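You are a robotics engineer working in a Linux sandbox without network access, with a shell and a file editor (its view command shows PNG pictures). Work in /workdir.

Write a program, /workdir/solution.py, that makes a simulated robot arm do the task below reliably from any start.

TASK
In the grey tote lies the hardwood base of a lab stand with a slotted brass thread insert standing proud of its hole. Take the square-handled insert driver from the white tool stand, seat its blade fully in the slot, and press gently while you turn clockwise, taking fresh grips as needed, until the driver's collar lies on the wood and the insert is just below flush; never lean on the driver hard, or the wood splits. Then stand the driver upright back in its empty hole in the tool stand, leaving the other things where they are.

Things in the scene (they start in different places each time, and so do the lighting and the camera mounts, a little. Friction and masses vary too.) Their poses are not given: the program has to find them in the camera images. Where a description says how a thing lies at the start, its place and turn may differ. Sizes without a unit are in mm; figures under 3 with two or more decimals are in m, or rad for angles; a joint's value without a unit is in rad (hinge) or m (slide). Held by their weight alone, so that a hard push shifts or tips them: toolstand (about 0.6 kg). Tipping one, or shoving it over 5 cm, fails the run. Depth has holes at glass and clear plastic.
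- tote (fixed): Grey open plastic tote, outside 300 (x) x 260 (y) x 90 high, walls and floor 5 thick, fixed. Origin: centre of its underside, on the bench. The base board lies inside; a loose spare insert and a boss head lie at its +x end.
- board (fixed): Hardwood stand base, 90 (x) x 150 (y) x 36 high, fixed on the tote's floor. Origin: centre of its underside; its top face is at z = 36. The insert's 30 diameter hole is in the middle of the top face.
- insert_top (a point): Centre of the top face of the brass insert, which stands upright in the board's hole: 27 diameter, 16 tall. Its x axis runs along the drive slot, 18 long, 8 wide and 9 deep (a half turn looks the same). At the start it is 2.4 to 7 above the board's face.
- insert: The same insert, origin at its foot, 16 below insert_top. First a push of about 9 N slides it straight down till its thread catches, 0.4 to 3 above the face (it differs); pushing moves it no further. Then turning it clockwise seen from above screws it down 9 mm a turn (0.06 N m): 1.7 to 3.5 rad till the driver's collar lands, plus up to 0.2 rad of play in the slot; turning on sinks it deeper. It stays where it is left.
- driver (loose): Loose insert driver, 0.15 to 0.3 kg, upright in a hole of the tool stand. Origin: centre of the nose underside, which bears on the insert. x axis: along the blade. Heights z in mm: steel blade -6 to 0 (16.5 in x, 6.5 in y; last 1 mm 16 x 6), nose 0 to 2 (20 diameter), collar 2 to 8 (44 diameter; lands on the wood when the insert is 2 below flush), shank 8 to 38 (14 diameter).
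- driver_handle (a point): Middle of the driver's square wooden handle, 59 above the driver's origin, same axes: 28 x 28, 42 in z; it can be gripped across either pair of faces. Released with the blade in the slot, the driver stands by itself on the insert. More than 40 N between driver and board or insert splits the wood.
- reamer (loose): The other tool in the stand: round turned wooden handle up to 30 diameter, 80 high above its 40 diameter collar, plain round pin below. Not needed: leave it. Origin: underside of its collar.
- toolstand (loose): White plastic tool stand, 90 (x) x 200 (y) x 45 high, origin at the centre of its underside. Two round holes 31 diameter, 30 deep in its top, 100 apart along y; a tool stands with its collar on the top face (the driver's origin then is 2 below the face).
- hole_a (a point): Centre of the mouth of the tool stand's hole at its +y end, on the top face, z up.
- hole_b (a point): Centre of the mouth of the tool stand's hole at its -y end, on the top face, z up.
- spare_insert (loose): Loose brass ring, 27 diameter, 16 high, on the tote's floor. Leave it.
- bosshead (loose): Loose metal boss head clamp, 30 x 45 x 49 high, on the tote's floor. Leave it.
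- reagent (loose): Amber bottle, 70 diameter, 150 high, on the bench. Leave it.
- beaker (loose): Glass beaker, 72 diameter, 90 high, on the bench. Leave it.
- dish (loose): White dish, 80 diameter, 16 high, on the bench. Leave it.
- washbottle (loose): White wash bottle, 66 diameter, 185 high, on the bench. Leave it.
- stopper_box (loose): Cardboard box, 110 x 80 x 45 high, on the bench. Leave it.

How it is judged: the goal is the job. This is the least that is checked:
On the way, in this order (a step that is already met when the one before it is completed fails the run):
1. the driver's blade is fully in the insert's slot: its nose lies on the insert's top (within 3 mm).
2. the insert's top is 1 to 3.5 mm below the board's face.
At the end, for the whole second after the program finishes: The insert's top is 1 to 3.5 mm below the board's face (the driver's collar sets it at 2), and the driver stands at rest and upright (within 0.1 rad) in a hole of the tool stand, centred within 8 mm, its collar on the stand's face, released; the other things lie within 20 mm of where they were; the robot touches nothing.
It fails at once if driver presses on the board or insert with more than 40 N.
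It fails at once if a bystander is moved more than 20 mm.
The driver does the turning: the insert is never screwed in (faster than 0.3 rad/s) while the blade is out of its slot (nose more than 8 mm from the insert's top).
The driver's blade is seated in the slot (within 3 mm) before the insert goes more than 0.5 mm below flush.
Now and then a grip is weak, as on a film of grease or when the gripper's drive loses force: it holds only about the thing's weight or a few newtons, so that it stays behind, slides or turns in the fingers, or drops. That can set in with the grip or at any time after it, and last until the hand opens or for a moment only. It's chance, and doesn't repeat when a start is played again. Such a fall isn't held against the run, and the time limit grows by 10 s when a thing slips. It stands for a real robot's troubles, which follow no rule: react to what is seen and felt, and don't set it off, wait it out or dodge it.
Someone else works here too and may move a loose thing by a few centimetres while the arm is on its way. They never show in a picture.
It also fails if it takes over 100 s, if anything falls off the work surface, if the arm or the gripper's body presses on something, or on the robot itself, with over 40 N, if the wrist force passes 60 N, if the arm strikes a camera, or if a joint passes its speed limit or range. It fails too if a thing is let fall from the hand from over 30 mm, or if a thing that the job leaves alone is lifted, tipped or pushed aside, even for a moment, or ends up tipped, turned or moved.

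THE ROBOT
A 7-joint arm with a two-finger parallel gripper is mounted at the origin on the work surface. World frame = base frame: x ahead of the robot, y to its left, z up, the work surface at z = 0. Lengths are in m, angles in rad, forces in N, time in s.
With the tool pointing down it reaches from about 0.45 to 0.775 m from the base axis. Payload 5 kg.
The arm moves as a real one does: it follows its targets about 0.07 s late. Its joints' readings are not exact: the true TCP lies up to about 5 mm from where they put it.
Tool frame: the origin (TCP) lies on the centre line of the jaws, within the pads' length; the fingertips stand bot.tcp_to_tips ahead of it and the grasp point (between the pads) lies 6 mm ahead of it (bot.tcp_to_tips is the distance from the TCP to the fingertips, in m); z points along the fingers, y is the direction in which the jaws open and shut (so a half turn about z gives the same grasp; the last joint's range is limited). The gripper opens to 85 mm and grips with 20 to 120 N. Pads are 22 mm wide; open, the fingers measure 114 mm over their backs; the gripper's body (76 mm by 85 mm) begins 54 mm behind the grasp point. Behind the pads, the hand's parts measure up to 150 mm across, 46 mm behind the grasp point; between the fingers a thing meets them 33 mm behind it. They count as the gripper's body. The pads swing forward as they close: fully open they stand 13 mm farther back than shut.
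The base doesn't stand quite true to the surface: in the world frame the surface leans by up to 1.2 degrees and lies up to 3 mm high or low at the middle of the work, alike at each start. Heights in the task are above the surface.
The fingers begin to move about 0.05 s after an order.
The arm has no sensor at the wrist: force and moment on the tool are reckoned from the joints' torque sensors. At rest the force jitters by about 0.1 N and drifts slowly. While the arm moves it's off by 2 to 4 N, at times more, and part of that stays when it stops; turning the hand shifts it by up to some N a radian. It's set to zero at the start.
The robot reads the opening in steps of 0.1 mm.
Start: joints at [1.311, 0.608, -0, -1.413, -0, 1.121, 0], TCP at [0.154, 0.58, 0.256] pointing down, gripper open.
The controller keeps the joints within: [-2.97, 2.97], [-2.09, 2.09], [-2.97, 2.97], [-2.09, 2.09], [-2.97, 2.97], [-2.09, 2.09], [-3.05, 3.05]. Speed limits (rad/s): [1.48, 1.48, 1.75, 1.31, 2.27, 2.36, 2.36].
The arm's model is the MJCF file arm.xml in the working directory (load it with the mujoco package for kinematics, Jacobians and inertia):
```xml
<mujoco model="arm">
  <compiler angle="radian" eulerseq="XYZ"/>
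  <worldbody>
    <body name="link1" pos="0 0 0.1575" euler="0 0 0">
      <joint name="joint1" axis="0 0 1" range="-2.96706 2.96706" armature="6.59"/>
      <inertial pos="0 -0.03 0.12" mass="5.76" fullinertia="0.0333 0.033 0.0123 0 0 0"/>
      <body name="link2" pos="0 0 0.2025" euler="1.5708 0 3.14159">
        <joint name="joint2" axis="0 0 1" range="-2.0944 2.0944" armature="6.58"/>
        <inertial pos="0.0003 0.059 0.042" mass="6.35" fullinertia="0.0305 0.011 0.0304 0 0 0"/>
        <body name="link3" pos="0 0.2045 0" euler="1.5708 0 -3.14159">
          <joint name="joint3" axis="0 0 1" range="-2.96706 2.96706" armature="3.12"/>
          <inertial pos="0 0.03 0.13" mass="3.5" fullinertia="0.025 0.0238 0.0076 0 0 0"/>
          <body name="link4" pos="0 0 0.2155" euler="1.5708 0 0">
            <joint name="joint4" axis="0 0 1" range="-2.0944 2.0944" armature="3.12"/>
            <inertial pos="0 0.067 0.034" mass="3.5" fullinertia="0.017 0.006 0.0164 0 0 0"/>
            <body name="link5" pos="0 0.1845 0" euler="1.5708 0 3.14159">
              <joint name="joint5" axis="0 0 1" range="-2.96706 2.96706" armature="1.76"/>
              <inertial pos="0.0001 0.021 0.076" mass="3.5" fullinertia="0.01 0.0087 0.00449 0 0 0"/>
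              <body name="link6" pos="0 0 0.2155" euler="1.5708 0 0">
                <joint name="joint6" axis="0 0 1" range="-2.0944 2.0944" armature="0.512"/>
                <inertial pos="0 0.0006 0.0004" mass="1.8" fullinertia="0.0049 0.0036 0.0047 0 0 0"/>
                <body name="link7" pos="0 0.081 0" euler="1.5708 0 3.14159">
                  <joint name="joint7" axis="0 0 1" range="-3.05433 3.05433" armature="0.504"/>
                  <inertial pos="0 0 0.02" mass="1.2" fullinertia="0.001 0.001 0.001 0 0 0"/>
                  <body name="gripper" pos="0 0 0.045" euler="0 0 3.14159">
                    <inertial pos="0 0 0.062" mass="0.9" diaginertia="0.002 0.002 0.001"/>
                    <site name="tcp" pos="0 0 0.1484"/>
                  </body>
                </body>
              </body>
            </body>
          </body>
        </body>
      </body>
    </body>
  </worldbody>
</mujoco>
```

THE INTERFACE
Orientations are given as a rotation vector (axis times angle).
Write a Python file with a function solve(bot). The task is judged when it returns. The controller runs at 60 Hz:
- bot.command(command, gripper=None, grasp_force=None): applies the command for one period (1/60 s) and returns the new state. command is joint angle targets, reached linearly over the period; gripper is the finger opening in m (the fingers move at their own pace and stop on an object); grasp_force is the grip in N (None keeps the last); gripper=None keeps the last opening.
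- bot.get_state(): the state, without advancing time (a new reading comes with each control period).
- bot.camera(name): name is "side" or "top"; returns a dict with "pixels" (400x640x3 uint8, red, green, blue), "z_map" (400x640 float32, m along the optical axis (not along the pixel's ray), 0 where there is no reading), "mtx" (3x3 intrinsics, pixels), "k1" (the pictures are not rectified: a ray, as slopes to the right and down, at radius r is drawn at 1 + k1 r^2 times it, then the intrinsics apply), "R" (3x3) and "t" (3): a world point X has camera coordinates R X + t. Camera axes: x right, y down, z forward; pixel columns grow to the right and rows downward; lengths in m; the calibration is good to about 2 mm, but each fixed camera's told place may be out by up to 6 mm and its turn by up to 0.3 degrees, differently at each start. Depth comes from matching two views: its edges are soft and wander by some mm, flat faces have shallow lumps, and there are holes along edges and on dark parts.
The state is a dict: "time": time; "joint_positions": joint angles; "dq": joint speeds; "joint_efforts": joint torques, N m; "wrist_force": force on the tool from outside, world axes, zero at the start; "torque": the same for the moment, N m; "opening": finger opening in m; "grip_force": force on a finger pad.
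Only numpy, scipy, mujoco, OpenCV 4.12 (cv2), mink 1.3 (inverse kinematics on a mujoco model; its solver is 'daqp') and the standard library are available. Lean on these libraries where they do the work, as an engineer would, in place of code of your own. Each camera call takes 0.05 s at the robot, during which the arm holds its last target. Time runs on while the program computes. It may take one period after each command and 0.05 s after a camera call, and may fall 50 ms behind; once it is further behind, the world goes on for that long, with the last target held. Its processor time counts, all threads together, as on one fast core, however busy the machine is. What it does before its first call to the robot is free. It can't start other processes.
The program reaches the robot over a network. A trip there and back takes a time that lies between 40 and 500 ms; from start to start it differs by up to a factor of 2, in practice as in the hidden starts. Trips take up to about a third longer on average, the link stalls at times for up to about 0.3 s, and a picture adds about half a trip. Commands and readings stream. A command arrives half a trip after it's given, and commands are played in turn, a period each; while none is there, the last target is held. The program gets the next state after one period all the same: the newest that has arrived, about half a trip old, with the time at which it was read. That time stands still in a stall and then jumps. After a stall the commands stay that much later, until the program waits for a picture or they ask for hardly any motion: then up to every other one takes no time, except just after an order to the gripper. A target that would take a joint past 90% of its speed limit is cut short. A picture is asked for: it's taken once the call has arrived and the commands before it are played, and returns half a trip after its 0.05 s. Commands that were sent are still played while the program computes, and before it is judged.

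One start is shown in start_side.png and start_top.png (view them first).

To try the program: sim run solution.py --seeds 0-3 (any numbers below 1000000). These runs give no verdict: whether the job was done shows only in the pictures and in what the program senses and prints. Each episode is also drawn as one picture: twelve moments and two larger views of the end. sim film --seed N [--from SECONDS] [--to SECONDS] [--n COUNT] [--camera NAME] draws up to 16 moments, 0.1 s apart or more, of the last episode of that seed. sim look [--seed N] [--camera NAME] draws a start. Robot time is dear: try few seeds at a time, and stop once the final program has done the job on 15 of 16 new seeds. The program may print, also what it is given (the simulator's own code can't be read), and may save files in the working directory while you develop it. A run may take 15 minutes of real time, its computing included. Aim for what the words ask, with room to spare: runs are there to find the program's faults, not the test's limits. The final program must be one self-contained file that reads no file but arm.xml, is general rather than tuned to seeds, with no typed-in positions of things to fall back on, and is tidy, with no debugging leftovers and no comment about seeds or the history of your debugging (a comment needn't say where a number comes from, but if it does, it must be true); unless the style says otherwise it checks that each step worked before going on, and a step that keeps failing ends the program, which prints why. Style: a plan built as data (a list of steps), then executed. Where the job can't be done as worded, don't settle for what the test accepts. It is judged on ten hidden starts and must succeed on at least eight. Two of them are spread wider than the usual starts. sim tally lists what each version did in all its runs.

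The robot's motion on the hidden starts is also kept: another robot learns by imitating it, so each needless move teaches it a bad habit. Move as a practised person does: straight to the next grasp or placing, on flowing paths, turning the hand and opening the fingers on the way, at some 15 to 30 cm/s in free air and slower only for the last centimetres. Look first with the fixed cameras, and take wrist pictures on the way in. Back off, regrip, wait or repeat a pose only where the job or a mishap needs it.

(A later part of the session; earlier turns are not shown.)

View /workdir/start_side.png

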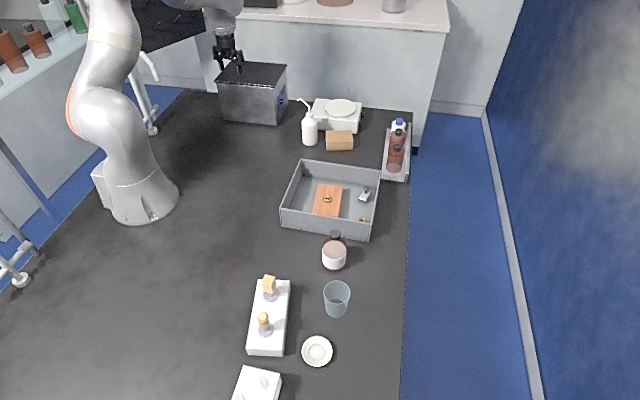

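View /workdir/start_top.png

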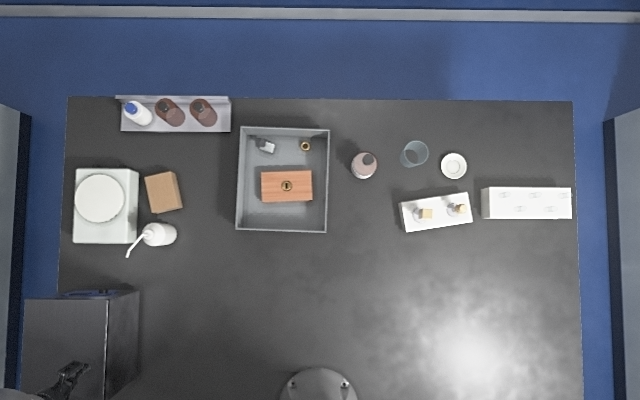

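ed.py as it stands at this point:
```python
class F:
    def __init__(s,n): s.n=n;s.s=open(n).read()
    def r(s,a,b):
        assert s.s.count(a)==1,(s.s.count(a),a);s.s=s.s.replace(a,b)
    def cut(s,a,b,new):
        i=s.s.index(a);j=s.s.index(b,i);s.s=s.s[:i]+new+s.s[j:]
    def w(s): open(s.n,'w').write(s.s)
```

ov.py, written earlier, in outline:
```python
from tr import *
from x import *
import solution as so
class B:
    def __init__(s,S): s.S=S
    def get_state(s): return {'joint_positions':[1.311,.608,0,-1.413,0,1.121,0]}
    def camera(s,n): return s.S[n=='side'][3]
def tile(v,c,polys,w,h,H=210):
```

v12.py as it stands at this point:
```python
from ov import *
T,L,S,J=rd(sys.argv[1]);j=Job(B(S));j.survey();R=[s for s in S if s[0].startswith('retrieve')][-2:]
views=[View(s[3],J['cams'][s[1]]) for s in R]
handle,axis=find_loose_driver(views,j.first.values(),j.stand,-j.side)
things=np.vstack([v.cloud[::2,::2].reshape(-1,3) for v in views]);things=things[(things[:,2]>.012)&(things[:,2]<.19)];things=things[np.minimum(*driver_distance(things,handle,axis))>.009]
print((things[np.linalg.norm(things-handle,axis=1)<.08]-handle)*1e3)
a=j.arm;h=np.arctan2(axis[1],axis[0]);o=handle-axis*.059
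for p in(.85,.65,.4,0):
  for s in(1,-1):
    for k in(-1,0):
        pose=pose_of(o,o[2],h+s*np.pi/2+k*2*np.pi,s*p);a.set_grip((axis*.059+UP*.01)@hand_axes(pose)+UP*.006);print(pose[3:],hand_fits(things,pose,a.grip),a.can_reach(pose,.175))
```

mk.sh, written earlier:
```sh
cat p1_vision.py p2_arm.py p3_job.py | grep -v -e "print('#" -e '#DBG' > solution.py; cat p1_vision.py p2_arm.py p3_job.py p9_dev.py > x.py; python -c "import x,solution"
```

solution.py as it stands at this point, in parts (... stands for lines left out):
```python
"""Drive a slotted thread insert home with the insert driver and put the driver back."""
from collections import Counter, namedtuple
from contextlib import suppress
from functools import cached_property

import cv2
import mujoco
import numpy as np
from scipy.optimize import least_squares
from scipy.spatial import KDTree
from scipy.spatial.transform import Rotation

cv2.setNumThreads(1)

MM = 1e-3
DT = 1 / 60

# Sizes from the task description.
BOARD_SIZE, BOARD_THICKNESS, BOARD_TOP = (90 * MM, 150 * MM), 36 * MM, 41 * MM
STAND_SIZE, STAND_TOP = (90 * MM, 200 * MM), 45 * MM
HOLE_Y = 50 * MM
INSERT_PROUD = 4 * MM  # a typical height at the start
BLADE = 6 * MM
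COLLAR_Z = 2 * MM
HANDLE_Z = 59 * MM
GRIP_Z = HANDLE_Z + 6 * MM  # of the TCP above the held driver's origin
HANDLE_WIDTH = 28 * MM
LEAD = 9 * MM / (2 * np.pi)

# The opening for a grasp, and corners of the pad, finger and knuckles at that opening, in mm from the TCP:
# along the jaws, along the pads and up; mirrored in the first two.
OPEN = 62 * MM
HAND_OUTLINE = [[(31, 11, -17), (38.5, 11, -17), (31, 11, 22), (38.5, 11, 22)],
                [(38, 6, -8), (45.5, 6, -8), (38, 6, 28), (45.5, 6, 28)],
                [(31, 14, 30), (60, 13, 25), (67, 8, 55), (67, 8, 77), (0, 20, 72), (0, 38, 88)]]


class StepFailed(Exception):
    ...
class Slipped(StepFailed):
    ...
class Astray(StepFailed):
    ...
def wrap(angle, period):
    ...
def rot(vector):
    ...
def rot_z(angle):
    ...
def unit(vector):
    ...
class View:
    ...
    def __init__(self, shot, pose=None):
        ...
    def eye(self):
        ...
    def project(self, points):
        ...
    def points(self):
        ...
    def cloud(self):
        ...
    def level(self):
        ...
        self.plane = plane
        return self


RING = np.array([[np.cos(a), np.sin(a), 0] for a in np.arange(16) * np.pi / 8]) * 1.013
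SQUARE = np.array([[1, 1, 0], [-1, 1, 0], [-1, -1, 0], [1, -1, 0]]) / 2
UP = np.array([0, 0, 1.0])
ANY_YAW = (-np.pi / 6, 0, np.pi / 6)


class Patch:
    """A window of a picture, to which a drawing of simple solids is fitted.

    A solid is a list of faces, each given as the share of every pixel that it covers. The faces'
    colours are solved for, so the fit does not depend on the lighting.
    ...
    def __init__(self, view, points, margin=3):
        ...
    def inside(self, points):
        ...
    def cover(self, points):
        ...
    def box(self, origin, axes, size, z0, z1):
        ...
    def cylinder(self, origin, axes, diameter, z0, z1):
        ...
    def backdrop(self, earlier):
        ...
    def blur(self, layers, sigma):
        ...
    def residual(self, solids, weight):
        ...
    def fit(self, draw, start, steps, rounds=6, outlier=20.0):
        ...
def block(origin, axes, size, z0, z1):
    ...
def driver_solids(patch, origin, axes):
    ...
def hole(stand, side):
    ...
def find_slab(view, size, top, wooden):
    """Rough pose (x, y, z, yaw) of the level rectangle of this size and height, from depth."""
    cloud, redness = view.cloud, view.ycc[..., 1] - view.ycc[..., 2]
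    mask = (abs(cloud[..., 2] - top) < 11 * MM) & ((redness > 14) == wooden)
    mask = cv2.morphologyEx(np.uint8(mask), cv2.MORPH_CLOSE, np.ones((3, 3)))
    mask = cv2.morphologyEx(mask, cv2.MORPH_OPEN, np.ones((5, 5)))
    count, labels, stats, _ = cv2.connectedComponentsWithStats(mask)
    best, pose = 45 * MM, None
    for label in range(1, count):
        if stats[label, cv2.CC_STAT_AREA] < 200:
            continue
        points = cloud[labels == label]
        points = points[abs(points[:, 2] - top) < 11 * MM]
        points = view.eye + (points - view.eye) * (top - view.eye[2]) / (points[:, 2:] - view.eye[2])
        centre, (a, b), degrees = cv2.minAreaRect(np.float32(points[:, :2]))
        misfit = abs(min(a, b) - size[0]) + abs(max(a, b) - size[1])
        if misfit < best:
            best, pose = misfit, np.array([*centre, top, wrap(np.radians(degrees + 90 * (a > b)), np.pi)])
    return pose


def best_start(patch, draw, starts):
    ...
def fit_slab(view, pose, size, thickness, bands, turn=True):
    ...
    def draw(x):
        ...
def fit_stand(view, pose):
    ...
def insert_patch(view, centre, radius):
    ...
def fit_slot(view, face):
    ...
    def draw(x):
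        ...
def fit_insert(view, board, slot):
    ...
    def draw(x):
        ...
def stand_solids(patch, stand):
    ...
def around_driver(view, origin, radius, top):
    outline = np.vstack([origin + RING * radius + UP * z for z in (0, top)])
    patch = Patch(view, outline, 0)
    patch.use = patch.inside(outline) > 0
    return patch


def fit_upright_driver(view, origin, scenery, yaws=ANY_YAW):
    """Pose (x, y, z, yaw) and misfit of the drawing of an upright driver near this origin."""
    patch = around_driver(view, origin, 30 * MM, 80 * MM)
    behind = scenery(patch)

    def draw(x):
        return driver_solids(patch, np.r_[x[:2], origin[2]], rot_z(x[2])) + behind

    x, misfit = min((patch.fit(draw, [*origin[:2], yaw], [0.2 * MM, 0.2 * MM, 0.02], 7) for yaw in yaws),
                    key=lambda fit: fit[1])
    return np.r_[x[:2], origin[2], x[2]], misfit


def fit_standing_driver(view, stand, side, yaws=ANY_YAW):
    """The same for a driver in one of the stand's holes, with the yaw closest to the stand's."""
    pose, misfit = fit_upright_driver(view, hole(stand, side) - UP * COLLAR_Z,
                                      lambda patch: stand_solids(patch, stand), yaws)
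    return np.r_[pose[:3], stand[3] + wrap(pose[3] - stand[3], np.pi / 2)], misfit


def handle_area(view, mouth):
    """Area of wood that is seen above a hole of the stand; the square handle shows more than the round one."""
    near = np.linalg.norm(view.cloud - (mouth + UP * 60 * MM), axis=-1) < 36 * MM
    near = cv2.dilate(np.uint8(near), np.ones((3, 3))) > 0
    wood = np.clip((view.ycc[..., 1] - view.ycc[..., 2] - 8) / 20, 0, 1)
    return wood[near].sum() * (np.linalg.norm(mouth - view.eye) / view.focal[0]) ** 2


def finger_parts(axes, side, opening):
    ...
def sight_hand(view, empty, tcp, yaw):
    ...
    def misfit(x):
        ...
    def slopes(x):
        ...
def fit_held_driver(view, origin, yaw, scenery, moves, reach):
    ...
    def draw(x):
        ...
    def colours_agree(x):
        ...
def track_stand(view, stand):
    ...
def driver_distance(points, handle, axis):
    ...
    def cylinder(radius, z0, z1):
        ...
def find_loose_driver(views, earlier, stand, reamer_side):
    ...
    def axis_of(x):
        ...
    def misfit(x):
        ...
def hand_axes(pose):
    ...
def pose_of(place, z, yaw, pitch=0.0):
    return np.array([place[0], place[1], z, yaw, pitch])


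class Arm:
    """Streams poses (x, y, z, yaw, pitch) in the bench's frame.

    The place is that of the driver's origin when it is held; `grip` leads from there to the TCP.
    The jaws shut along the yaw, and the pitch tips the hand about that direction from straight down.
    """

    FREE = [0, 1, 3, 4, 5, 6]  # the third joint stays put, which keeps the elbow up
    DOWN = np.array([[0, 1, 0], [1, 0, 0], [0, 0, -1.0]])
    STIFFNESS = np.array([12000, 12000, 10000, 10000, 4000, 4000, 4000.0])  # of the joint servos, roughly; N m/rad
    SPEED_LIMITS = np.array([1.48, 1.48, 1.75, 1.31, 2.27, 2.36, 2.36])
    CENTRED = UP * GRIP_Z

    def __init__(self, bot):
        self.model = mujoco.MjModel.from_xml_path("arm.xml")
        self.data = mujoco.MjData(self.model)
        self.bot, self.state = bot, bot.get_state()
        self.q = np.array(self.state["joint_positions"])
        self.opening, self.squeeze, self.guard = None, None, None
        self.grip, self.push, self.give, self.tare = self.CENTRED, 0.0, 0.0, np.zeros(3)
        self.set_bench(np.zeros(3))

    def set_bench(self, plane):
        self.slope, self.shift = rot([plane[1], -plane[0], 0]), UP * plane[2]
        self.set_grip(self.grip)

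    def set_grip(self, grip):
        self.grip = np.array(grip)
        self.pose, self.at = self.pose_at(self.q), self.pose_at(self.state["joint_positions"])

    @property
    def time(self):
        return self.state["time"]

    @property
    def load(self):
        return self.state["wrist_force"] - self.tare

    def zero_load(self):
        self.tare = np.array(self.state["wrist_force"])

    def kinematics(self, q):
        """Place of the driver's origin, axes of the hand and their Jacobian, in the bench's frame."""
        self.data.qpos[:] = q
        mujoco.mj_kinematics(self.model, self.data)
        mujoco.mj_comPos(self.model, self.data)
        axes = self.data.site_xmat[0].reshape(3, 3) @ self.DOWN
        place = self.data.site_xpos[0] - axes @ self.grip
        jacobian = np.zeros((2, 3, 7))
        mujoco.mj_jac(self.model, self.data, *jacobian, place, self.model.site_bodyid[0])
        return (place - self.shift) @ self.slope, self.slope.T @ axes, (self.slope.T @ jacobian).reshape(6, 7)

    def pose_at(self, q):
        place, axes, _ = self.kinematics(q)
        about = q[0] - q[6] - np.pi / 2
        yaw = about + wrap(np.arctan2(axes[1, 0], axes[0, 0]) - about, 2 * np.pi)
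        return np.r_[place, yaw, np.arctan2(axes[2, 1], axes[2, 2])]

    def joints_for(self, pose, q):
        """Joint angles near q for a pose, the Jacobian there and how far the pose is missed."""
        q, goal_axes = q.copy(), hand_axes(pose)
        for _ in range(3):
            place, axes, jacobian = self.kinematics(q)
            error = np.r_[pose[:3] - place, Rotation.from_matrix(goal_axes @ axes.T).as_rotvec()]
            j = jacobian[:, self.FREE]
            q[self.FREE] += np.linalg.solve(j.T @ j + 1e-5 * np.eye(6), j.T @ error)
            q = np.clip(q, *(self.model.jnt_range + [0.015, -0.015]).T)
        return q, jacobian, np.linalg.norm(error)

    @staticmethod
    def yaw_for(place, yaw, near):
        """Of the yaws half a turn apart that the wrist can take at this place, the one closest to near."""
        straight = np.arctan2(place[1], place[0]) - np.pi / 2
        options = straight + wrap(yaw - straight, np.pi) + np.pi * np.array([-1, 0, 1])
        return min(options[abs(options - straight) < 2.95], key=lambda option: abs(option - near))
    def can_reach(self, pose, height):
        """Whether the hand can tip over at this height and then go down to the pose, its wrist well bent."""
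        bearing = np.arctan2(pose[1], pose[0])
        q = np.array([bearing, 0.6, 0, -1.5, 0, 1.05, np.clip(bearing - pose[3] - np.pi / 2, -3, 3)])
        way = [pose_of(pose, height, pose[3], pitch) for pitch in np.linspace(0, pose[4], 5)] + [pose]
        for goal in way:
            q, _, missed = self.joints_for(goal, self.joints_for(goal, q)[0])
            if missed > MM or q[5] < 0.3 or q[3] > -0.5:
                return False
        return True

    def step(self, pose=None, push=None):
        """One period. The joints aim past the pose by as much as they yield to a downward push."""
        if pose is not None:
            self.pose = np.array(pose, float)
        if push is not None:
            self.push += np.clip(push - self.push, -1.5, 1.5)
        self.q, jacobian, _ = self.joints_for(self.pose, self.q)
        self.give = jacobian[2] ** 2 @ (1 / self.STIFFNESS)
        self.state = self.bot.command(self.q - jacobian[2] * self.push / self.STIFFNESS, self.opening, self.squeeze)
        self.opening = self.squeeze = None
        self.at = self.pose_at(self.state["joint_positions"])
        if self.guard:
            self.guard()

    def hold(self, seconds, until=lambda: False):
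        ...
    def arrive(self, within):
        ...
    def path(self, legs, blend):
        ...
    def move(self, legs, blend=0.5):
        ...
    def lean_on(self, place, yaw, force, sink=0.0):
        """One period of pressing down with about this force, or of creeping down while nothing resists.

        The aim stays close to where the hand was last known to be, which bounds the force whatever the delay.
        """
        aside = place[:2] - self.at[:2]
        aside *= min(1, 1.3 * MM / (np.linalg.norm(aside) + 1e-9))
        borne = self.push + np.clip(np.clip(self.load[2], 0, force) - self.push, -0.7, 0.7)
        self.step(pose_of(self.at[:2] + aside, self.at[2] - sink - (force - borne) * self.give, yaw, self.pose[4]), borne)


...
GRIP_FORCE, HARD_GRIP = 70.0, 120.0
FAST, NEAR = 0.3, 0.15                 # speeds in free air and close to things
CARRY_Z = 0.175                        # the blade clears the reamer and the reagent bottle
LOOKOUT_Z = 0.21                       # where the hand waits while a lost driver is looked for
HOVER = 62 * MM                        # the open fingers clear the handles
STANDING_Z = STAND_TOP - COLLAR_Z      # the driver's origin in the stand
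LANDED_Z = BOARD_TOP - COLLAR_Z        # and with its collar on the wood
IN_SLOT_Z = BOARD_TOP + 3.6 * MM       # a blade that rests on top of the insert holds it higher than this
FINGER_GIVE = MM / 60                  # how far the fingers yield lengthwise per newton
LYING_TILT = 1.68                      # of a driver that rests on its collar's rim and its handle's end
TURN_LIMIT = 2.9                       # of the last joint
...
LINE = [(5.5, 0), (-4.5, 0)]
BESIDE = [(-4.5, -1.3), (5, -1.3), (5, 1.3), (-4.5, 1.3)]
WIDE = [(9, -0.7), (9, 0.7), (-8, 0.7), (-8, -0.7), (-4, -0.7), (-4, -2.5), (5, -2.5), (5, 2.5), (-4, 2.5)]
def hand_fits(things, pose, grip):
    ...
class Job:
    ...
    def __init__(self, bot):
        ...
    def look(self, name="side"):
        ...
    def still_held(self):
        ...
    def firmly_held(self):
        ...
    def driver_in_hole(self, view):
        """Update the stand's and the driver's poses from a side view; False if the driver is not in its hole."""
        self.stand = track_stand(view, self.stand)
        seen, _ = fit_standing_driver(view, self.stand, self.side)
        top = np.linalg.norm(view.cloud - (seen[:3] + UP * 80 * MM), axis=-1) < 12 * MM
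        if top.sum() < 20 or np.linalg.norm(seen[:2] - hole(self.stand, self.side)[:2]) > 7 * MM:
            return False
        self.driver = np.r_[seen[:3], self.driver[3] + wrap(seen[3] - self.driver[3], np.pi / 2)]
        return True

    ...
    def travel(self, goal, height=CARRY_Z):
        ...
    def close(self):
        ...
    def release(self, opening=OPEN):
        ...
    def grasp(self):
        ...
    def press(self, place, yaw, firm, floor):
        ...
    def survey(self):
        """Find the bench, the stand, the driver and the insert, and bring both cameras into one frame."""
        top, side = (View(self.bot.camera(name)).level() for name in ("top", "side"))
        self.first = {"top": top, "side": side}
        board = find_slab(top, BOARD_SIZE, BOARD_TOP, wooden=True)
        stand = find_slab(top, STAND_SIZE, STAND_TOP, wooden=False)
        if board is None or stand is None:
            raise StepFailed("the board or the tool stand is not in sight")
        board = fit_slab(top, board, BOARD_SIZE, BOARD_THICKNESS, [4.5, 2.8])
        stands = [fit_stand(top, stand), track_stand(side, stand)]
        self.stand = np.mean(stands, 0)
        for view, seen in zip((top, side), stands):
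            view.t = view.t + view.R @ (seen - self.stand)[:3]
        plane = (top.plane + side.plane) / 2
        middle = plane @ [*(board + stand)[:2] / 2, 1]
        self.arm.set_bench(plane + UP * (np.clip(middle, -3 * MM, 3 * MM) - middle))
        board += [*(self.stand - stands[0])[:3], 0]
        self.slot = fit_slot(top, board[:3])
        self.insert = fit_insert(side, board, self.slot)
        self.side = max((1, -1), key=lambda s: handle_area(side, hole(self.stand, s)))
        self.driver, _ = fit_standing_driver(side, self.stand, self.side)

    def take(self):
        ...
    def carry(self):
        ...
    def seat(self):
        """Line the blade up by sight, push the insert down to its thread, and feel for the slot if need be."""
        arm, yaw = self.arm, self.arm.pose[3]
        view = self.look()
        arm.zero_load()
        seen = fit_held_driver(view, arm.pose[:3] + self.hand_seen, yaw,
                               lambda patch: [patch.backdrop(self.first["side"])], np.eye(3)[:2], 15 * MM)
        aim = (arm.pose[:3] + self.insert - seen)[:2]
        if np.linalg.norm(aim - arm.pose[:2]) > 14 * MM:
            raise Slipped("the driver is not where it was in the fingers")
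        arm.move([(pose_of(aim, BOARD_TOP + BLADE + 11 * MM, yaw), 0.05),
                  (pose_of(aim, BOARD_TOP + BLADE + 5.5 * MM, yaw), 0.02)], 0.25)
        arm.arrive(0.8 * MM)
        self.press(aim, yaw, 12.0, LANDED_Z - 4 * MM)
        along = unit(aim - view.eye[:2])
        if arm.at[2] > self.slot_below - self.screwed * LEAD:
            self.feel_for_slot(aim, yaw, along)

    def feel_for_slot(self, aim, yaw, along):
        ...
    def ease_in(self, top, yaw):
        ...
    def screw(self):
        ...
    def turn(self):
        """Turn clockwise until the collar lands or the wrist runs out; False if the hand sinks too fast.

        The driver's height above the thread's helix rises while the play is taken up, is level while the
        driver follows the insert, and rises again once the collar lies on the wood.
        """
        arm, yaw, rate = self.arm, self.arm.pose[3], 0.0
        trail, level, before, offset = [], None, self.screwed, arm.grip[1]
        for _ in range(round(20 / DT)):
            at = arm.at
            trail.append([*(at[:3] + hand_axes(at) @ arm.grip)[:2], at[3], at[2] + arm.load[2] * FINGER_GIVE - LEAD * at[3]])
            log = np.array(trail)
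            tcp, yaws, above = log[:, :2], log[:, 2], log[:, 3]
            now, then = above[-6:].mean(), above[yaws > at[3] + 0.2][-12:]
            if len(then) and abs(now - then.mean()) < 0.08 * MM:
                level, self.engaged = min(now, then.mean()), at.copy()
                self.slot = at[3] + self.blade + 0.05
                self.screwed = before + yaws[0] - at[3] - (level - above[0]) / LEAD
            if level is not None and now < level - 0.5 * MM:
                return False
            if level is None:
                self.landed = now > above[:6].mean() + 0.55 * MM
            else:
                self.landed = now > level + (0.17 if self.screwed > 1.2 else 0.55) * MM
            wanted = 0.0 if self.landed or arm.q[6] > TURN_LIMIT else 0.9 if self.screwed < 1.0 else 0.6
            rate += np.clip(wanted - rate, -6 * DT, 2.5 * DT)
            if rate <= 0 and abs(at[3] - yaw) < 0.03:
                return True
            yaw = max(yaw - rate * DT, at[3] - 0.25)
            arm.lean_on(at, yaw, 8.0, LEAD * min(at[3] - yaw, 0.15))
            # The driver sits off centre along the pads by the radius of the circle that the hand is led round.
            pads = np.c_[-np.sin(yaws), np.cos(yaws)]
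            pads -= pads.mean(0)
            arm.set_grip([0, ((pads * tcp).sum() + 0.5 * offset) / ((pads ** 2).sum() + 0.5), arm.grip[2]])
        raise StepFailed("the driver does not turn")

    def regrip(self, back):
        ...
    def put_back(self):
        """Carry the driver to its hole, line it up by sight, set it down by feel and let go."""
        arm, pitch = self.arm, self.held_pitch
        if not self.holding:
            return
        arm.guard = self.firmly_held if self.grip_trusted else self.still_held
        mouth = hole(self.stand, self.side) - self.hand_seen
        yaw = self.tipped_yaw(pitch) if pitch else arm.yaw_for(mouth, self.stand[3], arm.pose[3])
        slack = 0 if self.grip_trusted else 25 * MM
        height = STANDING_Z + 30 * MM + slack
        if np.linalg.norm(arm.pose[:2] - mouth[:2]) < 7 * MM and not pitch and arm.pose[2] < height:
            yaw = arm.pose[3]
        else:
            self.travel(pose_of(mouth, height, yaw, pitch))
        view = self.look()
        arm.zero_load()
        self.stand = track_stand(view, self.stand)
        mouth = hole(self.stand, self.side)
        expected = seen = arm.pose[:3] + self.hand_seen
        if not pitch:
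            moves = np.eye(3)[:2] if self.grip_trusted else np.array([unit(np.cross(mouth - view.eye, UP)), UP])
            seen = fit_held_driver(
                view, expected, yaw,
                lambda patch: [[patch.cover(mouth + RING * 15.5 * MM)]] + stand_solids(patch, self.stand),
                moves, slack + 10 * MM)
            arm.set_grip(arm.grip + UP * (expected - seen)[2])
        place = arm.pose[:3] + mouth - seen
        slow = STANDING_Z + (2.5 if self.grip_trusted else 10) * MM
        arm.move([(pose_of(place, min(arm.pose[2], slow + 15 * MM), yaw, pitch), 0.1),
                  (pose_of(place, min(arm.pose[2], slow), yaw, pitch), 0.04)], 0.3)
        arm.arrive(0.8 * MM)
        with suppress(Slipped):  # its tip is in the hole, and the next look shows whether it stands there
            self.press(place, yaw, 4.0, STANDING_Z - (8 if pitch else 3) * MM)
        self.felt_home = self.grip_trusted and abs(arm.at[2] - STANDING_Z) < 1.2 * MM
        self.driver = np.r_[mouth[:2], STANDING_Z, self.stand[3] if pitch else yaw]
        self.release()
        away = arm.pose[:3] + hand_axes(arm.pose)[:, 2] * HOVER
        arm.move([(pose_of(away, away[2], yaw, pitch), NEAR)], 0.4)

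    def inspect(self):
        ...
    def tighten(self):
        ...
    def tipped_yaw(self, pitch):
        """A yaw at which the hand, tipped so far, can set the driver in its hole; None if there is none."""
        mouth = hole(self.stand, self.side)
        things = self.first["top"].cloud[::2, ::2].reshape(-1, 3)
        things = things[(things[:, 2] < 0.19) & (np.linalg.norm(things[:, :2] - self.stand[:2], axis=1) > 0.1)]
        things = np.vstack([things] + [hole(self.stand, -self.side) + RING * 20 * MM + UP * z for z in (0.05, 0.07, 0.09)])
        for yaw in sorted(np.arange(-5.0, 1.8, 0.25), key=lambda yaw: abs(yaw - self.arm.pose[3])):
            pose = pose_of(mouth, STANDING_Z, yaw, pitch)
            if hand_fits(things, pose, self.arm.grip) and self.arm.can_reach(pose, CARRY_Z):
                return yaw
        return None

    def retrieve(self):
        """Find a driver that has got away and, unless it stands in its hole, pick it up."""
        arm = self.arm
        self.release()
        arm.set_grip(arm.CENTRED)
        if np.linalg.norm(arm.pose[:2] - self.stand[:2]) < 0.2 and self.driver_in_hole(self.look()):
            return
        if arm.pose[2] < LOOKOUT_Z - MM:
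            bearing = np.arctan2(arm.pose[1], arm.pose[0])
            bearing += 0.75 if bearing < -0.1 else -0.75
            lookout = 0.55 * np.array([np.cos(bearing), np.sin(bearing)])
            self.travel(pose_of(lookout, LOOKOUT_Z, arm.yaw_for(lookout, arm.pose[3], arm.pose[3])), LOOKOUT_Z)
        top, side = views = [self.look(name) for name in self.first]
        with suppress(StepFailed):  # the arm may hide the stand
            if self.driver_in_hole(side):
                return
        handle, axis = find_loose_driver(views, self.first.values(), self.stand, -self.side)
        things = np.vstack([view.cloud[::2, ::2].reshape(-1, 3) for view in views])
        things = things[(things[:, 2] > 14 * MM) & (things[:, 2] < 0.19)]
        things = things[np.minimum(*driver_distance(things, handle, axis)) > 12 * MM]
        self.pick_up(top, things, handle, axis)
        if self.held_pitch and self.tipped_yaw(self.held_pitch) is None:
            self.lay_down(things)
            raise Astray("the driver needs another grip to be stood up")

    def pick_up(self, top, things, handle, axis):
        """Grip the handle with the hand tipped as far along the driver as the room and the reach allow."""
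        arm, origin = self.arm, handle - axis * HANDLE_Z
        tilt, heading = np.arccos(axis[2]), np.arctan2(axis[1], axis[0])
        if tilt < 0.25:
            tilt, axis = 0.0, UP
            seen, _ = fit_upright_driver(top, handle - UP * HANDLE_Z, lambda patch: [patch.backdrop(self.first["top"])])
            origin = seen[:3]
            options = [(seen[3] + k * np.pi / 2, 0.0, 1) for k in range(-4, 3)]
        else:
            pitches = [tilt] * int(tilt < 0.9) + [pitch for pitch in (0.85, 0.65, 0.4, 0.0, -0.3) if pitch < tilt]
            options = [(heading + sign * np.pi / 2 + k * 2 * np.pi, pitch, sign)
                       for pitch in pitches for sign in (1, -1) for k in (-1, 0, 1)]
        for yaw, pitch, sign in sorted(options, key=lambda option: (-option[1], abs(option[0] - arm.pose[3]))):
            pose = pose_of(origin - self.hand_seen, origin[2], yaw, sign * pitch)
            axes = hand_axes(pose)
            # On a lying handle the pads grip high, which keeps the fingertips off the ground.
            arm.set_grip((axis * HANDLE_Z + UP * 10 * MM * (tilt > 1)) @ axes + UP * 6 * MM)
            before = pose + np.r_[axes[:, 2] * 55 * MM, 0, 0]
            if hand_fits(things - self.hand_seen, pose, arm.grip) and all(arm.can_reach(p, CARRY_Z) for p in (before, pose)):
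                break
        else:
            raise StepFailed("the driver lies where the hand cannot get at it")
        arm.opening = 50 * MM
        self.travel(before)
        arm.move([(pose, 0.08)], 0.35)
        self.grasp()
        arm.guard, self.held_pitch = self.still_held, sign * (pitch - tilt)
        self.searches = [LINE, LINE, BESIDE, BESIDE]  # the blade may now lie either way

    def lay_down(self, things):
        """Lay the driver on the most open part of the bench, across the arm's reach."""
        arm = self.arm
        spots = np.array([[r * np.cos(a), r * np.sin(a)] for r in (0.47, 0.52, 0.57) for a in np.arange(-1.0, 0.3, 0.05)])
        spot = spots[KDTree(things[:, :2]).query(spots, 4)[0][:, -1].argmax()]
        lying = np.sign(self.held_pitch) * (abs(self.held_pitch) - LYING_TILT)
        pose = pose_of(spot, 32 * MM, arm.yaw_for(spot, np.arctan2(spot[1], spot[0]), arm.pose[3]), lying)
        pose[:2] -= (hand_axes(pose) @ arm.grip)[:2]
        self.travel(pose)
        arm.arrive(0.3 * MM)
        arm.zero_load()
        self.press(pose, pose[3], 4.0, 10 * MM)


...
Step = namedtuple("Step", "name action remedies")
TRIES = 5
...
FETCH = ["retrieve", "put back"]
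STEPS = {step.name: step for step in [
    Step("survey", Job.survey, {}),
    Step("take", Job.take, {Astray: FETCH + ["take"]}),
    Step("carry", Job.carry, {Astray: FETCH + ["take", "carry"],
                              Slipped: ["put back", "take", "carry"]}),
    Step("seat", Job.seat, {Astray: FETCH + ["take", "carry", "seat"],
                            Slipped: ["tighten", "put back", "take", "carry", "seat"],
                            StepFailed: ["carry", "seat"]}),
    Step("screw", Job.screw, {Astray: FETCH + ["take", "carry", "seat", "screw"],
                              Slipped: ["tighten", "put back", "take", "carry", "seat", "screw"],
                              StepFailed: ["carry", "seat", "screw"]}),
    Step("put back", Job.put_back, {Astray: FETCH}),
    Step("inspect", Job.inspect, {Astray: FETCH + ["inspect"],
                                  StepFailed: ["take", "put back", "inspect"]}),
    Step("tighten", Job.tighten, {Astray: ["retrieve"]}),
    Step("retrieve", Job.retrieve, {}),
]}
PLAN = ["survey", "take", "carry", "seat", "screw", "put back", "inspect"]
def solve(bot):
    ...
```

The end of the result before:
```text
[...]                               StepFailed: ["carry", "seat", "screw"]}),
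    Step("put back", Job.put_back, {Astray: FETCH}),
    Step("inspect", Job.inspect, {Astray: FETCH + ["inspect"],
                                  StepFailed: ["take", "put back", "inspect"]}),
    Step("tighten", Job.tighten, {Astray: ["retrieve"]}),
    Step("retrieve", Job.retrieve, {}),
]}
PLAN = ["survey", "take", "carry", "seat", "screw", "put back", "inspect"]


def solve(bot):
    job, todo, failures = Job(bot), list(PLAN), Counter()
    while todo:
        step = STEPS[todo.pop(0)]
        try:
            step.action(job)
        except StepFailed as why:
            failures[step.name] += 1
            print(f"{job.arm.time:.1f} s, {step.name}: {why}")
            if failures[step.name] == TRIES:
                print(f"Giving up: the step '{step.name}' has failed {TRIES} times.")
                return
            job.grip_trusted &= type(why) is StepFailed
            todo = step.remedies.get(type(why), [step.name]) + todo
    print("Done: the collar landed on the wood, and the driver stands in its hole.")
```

```bash
cd /workdir; export OMP_NUM_THREADS=1 OPENBLAS_NUM_THREADS=1; cp solution.py old.py; python - <<'E'
from ed import F
v=F('p1_vision.py')
v.r("import mujoco\n","import mink\nimport mujoco\n")
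v.r('''and put the driver back."""''','''and put the driver back.

The fixed cameras find the things, and the side camera lines up the hand, the blade and the slot to a few
millimetres. The rest is done by feel. The plan and its remedies are at the end of the file.
"""''')
v.r("INSERT_PROUD = 4 * MM  # a typical height at the start\n","")
v.r("GRIP_Z = HANDLE_Z + 6 * MM  # of the TCP above the held driver's origin\n","")
v.r("LEAD = 9 * MM / (2 * np.pi)\n","LEAD = 9 * MM / (2 * np.pi)\n\nINSERT_PROUD = 4 * MM       # a typical height of the insert above the board at the start\nGRIP_Z = HANDLE_Z + 6 * MM  # of the TCP above the held driver's origin\n")
v.r("# Sizes from the task description.","# Sizes of the things; the tops are heights above the bench.")
v.r("ANY_YAW = (-np.pi / 6, 0, np.pi / 6)\n","")
v.cut("def fit_upright_driver","def handle_area",'''def fit_upright_driver(view, origin, scenery):
    """Pose (x, y, z, yaw) of an upright driver near this origin; scenery draws what is behind it."""
    patch = around_driver(view, origin, 30 * MM, 80 * MM)
    behind = scenery(patch)

    def draw(x):
        return driver_solids(patch, np.r_[x[:2], origin[2]], rot_z(x[2])) + behind

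    fits = [patch.fit(draw, [*origin[:2], yaw], [0.2 * MM, 0.2 * MM, 0.02], 7) for yaw in (-np.pi / 6, 0, np.pi / 6)]
    x, _ = min(fits, key=lambda fit: fit[1])
    return np.r_[x[:2], origin[2], x[2]]


def fit_standing_driver(view, stand, side):
    """The same for a driver in one of the stand's holes, with the yaw closest to the stand's."""
    pose = fit_upright_driver(view, hole(stand, side) - UP * COLLAR_Z, lambda patch: stand_solids(patch, stand))
    return np.r_[pose[:3], stand[3] + wrap(pose[3] - stand[3], np.pi / 2)]


''')
v.r("((redness > 14) == wooden)","((redness > 12) | (not wooden))")
v.w()
a=F('p2_arm.py')
a.r("    FREE = [0, 1, 3, 4, 5, 6]  # the third joint stays put, which keeps the elbow up\n","")
a.r("        self.bot, self.state","""        self.ik = mink.Configuration(self.model)
        self.hand_task = mink.FrameTask("tcp", "site", position_cost=1.0, orientation_cost=1.0)
        self.elbow_task = mink.PostureTask(self.model, cost=np.eye(7)[2])  # the third joint keeps the elbow up
        self.elbow_task.set_target(np.zeros(7))
        self.limits = [mink.ConfigurationLimit(self.model, min_distance_from_limits=0.015)]
        self.bot, self.state""")
a.cut("    def joints_for","    @staticmethod",'''    def joints_for(self, pose, q, rounds=2):
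        """Joint angles near q for a pose, and how far they miss it."""
        axes = hand_axes(pose)
        self.hand_task.set_target(mink.SE3.from_rotation_and_translation(
            mink.SO3.from_matrix(self.slope @ axes @ self.DOWN),
            self.slope @ (pose[:3] + axes @ self.grip) + self.shift))
        self.ik.update(q)
        for _ in range(rounds):
            change = mink.solve_ik(self.ik, [self.hand_task, self.elbow_task], 1.0, "daqp", 1e-5, limits=self.limits)
            self.ik.integrate_inplace(change, 1.0)
        return self.ik.q, np.linalg.norm(self.hand_task.compute_error(self.ik))

''')
a.r("q, _, missed = self.joints_for(goal, self.joints_for(goal, q)[0])","q, missed = self.joints_for(goal, q, 5)")
a.cut("        self.q, jacobian, _ =","        self.opening = self.squeeze = None",'''        self.q, _ = self.joints_for(self.pose, self.q)
        levers = self.kinematics(self.q)[2]
        self.give = levers ** 2 @ (1 / self.STIFFNESS)
        self.state = self.bot.command(self.q - levers * self.push / self.STIFFNESS, self.opening, self.squeeze)
''')
a.r("Place of the driver's origin, axes of the hand and their Jacobian, in the bench's frame.","Place of the driver's origin, axes of the hand, and each joint's lever for a vertical force there.")
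a.cut("        jacobian = np.zeros((2","    def pose_at",'''        jacobian = np.zeros((3, 7))
        mujoco.mj_jac(self.model, self.data, jacobian, None, place, self.model.site_bodyid[0])
        return (place - self.shift) @ self.slope, self.slope.T @ axes, self.slope[:, 2] @ jacobian

''')
a.r('''from straight down.
''','''from straight down.
    `pose` is the one last ordered and `at` the one last read. `opening` and `squeeze` are orders to the
    gripper that go out with the next period, after which `guard` is called.
''')
a.w()
v=F('p1_vision.py');v.r("from scipy.spatial.transform import Rotation\n","");v.w()
j=F('p3_job.py')
j.r('''        self.stand = track_stand(view, self.stand)
        seen, _ =''','''        try:
            self.stand = track_stand(view, self.stand)
        except StepFailed:
            return False
        seen =''')
j.r("top.sum() < 20","top.sum() < 12");j.r("self.driver, _ = fit_st","self.driver = fit_st")
j.r('''        with suppress(StepFailed):  # the arm may hide the stand
            if self.driver_in_hole(side):
                return
''','''        if self.driver_in_hole(side):
            return
''')
j.r("        slack = 0 if",'''        if yaw is None:
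            raise StepFailed("there is no room to stand the driver up")
        slack = 0 if''')
j.r("arm.pose[:2]) > 14 * MM","arm.pose[:2]) > 12 * MM")
j.cut("            trail.append([*(at","            log =",'''            height = at[2] + arm.load[2] * FINGER_GIVE
            trail.append([*(at[:3] + hand_axes(at) @ arm.grip)[:2], at[3], height - LEAD * at[3]])
''')
j.r('''        things = np.vstack([things] + [hole(self.stand, -self.side) + RING * 20 * MM + UP * z for z in (0.05, 0.07, 0.09)])
''','''        reamer = [hole(self.stand, -self.side) + RING * 20 * MM + UP * z for z in (0.05, 0.07, 0.09)]
        things = np.vstack([things] + reamer)
''')
j.r('''            if hand_fits(things - self.hand_seen, pose, arm.grip) and all(arm.can_reach(p, CARRY_Z) for p in (before, pose)):
''','''            room = hand_fits(things - self.hand_seen, pose, arm.grip)
            if room and arm.can_reach(before, CARRY_Z) and arm.can_reach(pose, CARRY_Z):
''')
j.r("for r in (0.47, 0.52, 0.57) for a","\n                          for r in (0.47, 0.52, 0.57) for a");j.s=j.s.replace("] \n","]\n")
j.w()
a=F('p2_arm.py');a.r("        self.step(pose_of(self.at[:2] + aside, self.at[2] - sink - (force - borne) * self.give, yaw","        height = self.at[2] - sink - (force - borne) * self.give\n        self.step(pose_of(self.at[:2] + aside, height, yaw");a.w()
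E
sh mk.sh; awk 'length>120' solution.py; cat > v16.py <<'E'
from ov import *
import glob,old,solution as so,time
a,b=so.Arm(B(0)),old.Arm(B(0));e=0;t=0
P=a.path([(pose_of([.5,.2],.2,0),.3),(pose_of([.38,-.2],.043,.5),.3),(pose_of([.77,.1],.175,-4),.3)],.5)
for p in P:
    t0=time.time();a.q,m=a.joints_for(p,a.q);t+=time.time()-t0;b.q=b.joints_for(p,b.q)[0];e=max(e,abs(a.q-b.q).max())
print(e,t/len(P))
seen=set()
for f in sorted(glob.glob('data/r_*')):
    T,L,S,J=rd(f[7:-4]);k=round(float(S[0][3]['t'][0]),5)
    if k in seen: continue
    seen.add(k);j=so.Job(B(S));j.survey();top,side=j.first.values();red=top.ycc[...,1]-top.ycc[...,2]
    g=lambda p:red[tuple(top.project(p).round().astype(int)[::-1])]
    print(f[7:-4],j.side==J['side'],j.stand*1e3,(j.insert-J['insert'])[:2]*1e3,g(j.insert+[0,.04,0]),g(j.stand[:3]),'%.2f'%(handle_area(side,hole(j.stand,j.side))/handle_area(side,hole(j.stand,-j.side))),'%.2f'%(j.driver[3]-j.stand[3]))
E
python v16.py; python v12.py 19199832 | tail -8
```

```text
        new &= ~reamer & (cloud[..., 2] > 0) & (cloud[..., 2] < 0.145) & (np.linalg.norm(cloud[..., :2], axis=-1) > 0.25)
                arm.lean_on(goal, yaw + min(0.06 + 0.015 * clock, 0.13) * np.sin(9 * clock), 7.0 + 1.5 * np.clip(6 - load, 0, 6))
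2.718614343644177e-07 0.000219008534453636
16635619 True [ 372.7 -287.7   45.  -122.7] [-1.6  0.3] 52.0 3.0 1.63 0.18
16635656 True [ 429.5 -224.3   45.  -178.6] [-0.1 -1.2] 50.0 2.0 1.94 -0.03
17185966 True [ 507.5 -202.2   45.   119.6] [0.2 0.2] 43.0 2.0 1.67 -0.16
17188639 True [ 556.9 -345.2   45.   105.8] [ 0.9 -0.1] 40.0 3.0 1.38 0.29
17189381 True [ 501.3 -164.3   45.  -190.3] [ 0.  -0.5] 49.0 0.0 1.71 0.23
17192424 True [ 610.3 -266.3   45.   -63.6] [ 0.4 -0.3] 49.0 2.0 1.52 0.32
17868976 True [ 516.7 -246.9   45.    63.5] [0.2 0.3] 46.0 1.0 1.68 -0.11
17869950 True [ 487.6 -283.6   45.    77.3] [-0.3  0.8] 43.0 2.0 1.57 0.06
17903923 True [ 668.9 -222.5   45.  -220.9] [-0.3 -0. ] 52.0 2.0 1.63 -0.13
17914398 True [ 527.4 -325.7   45.   211.2] [ 1.5 -3.2] 50.0 0.0 1.77 -0.20
17920394 True [ 604.2 -243.4   45.  -119.9] [-0.2  8.3] 50.0 3.0 1.96 0.40
17939338 True [ 436.9 -167.2   45.  -139.8] [0.1 1.9] 42.0 2.0 1.50 0.34
17951331 True [ 470.9 -328.2   45.   189.1] [ 0.2 -0. ] 38.0 2.0 1.57 0.39
17981699 True [ 424.3 -182.2   45.   193.3] [-2.1  3.6] 58.0 0.0 1.72 0.08
19627505 True [ 401.9 -358.4   45.   285. ] [0. 0.] 41.0 2.0 1.59 0.01
19675955 True [ 563.9 -317.9   45.    21.7] [0. 0.] 38.0 2.0 1.65 0.00
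19860118 True [ 486.9 -190.3   45.   272. ] [0. 0.] 44.0 1.0 1.60 -0.07
19861094 True [ 559.6 -285.9   45.   -77.5] [0. 0.] 45.0 2.0 1.68 -0.38
19863939 True [ 430.9 -319.1   45.   -97.3] [0. 0.] 46.0 0.0 1.81 0.03
19875000 True [ 414.7 -253.1   45.    71.9] [0. 0.] 42.0 3.0 1.63 0.01
19898093 True [ 570.6 -226.9   45.   -71.9] [0. 0.] 46.0 4.0 1.70 0.16
19900211 True [ 496.6 -168.6   45.   -97.4] [0. 0.] 46.0 0.0 1.66 0.25
19907938 True [ 531.9 -157.7   45.   172.8] [0. 0.] 50.0 3.0 1.73 -0.42
19919046 True [ 506.9 -331.9   45.  -134.2] [0. 0.] 42.0 2.0 1.55 0.12
[-3.3  0.4] True True
[3.  0.4] True False
[-6.5 -0.4] True False
[-0.2 -0.4] True True
[-3.3  0. ] True True
[3. 0.] True False
[-6.5  0. ] True False
[-0.2  0. ] True True
```

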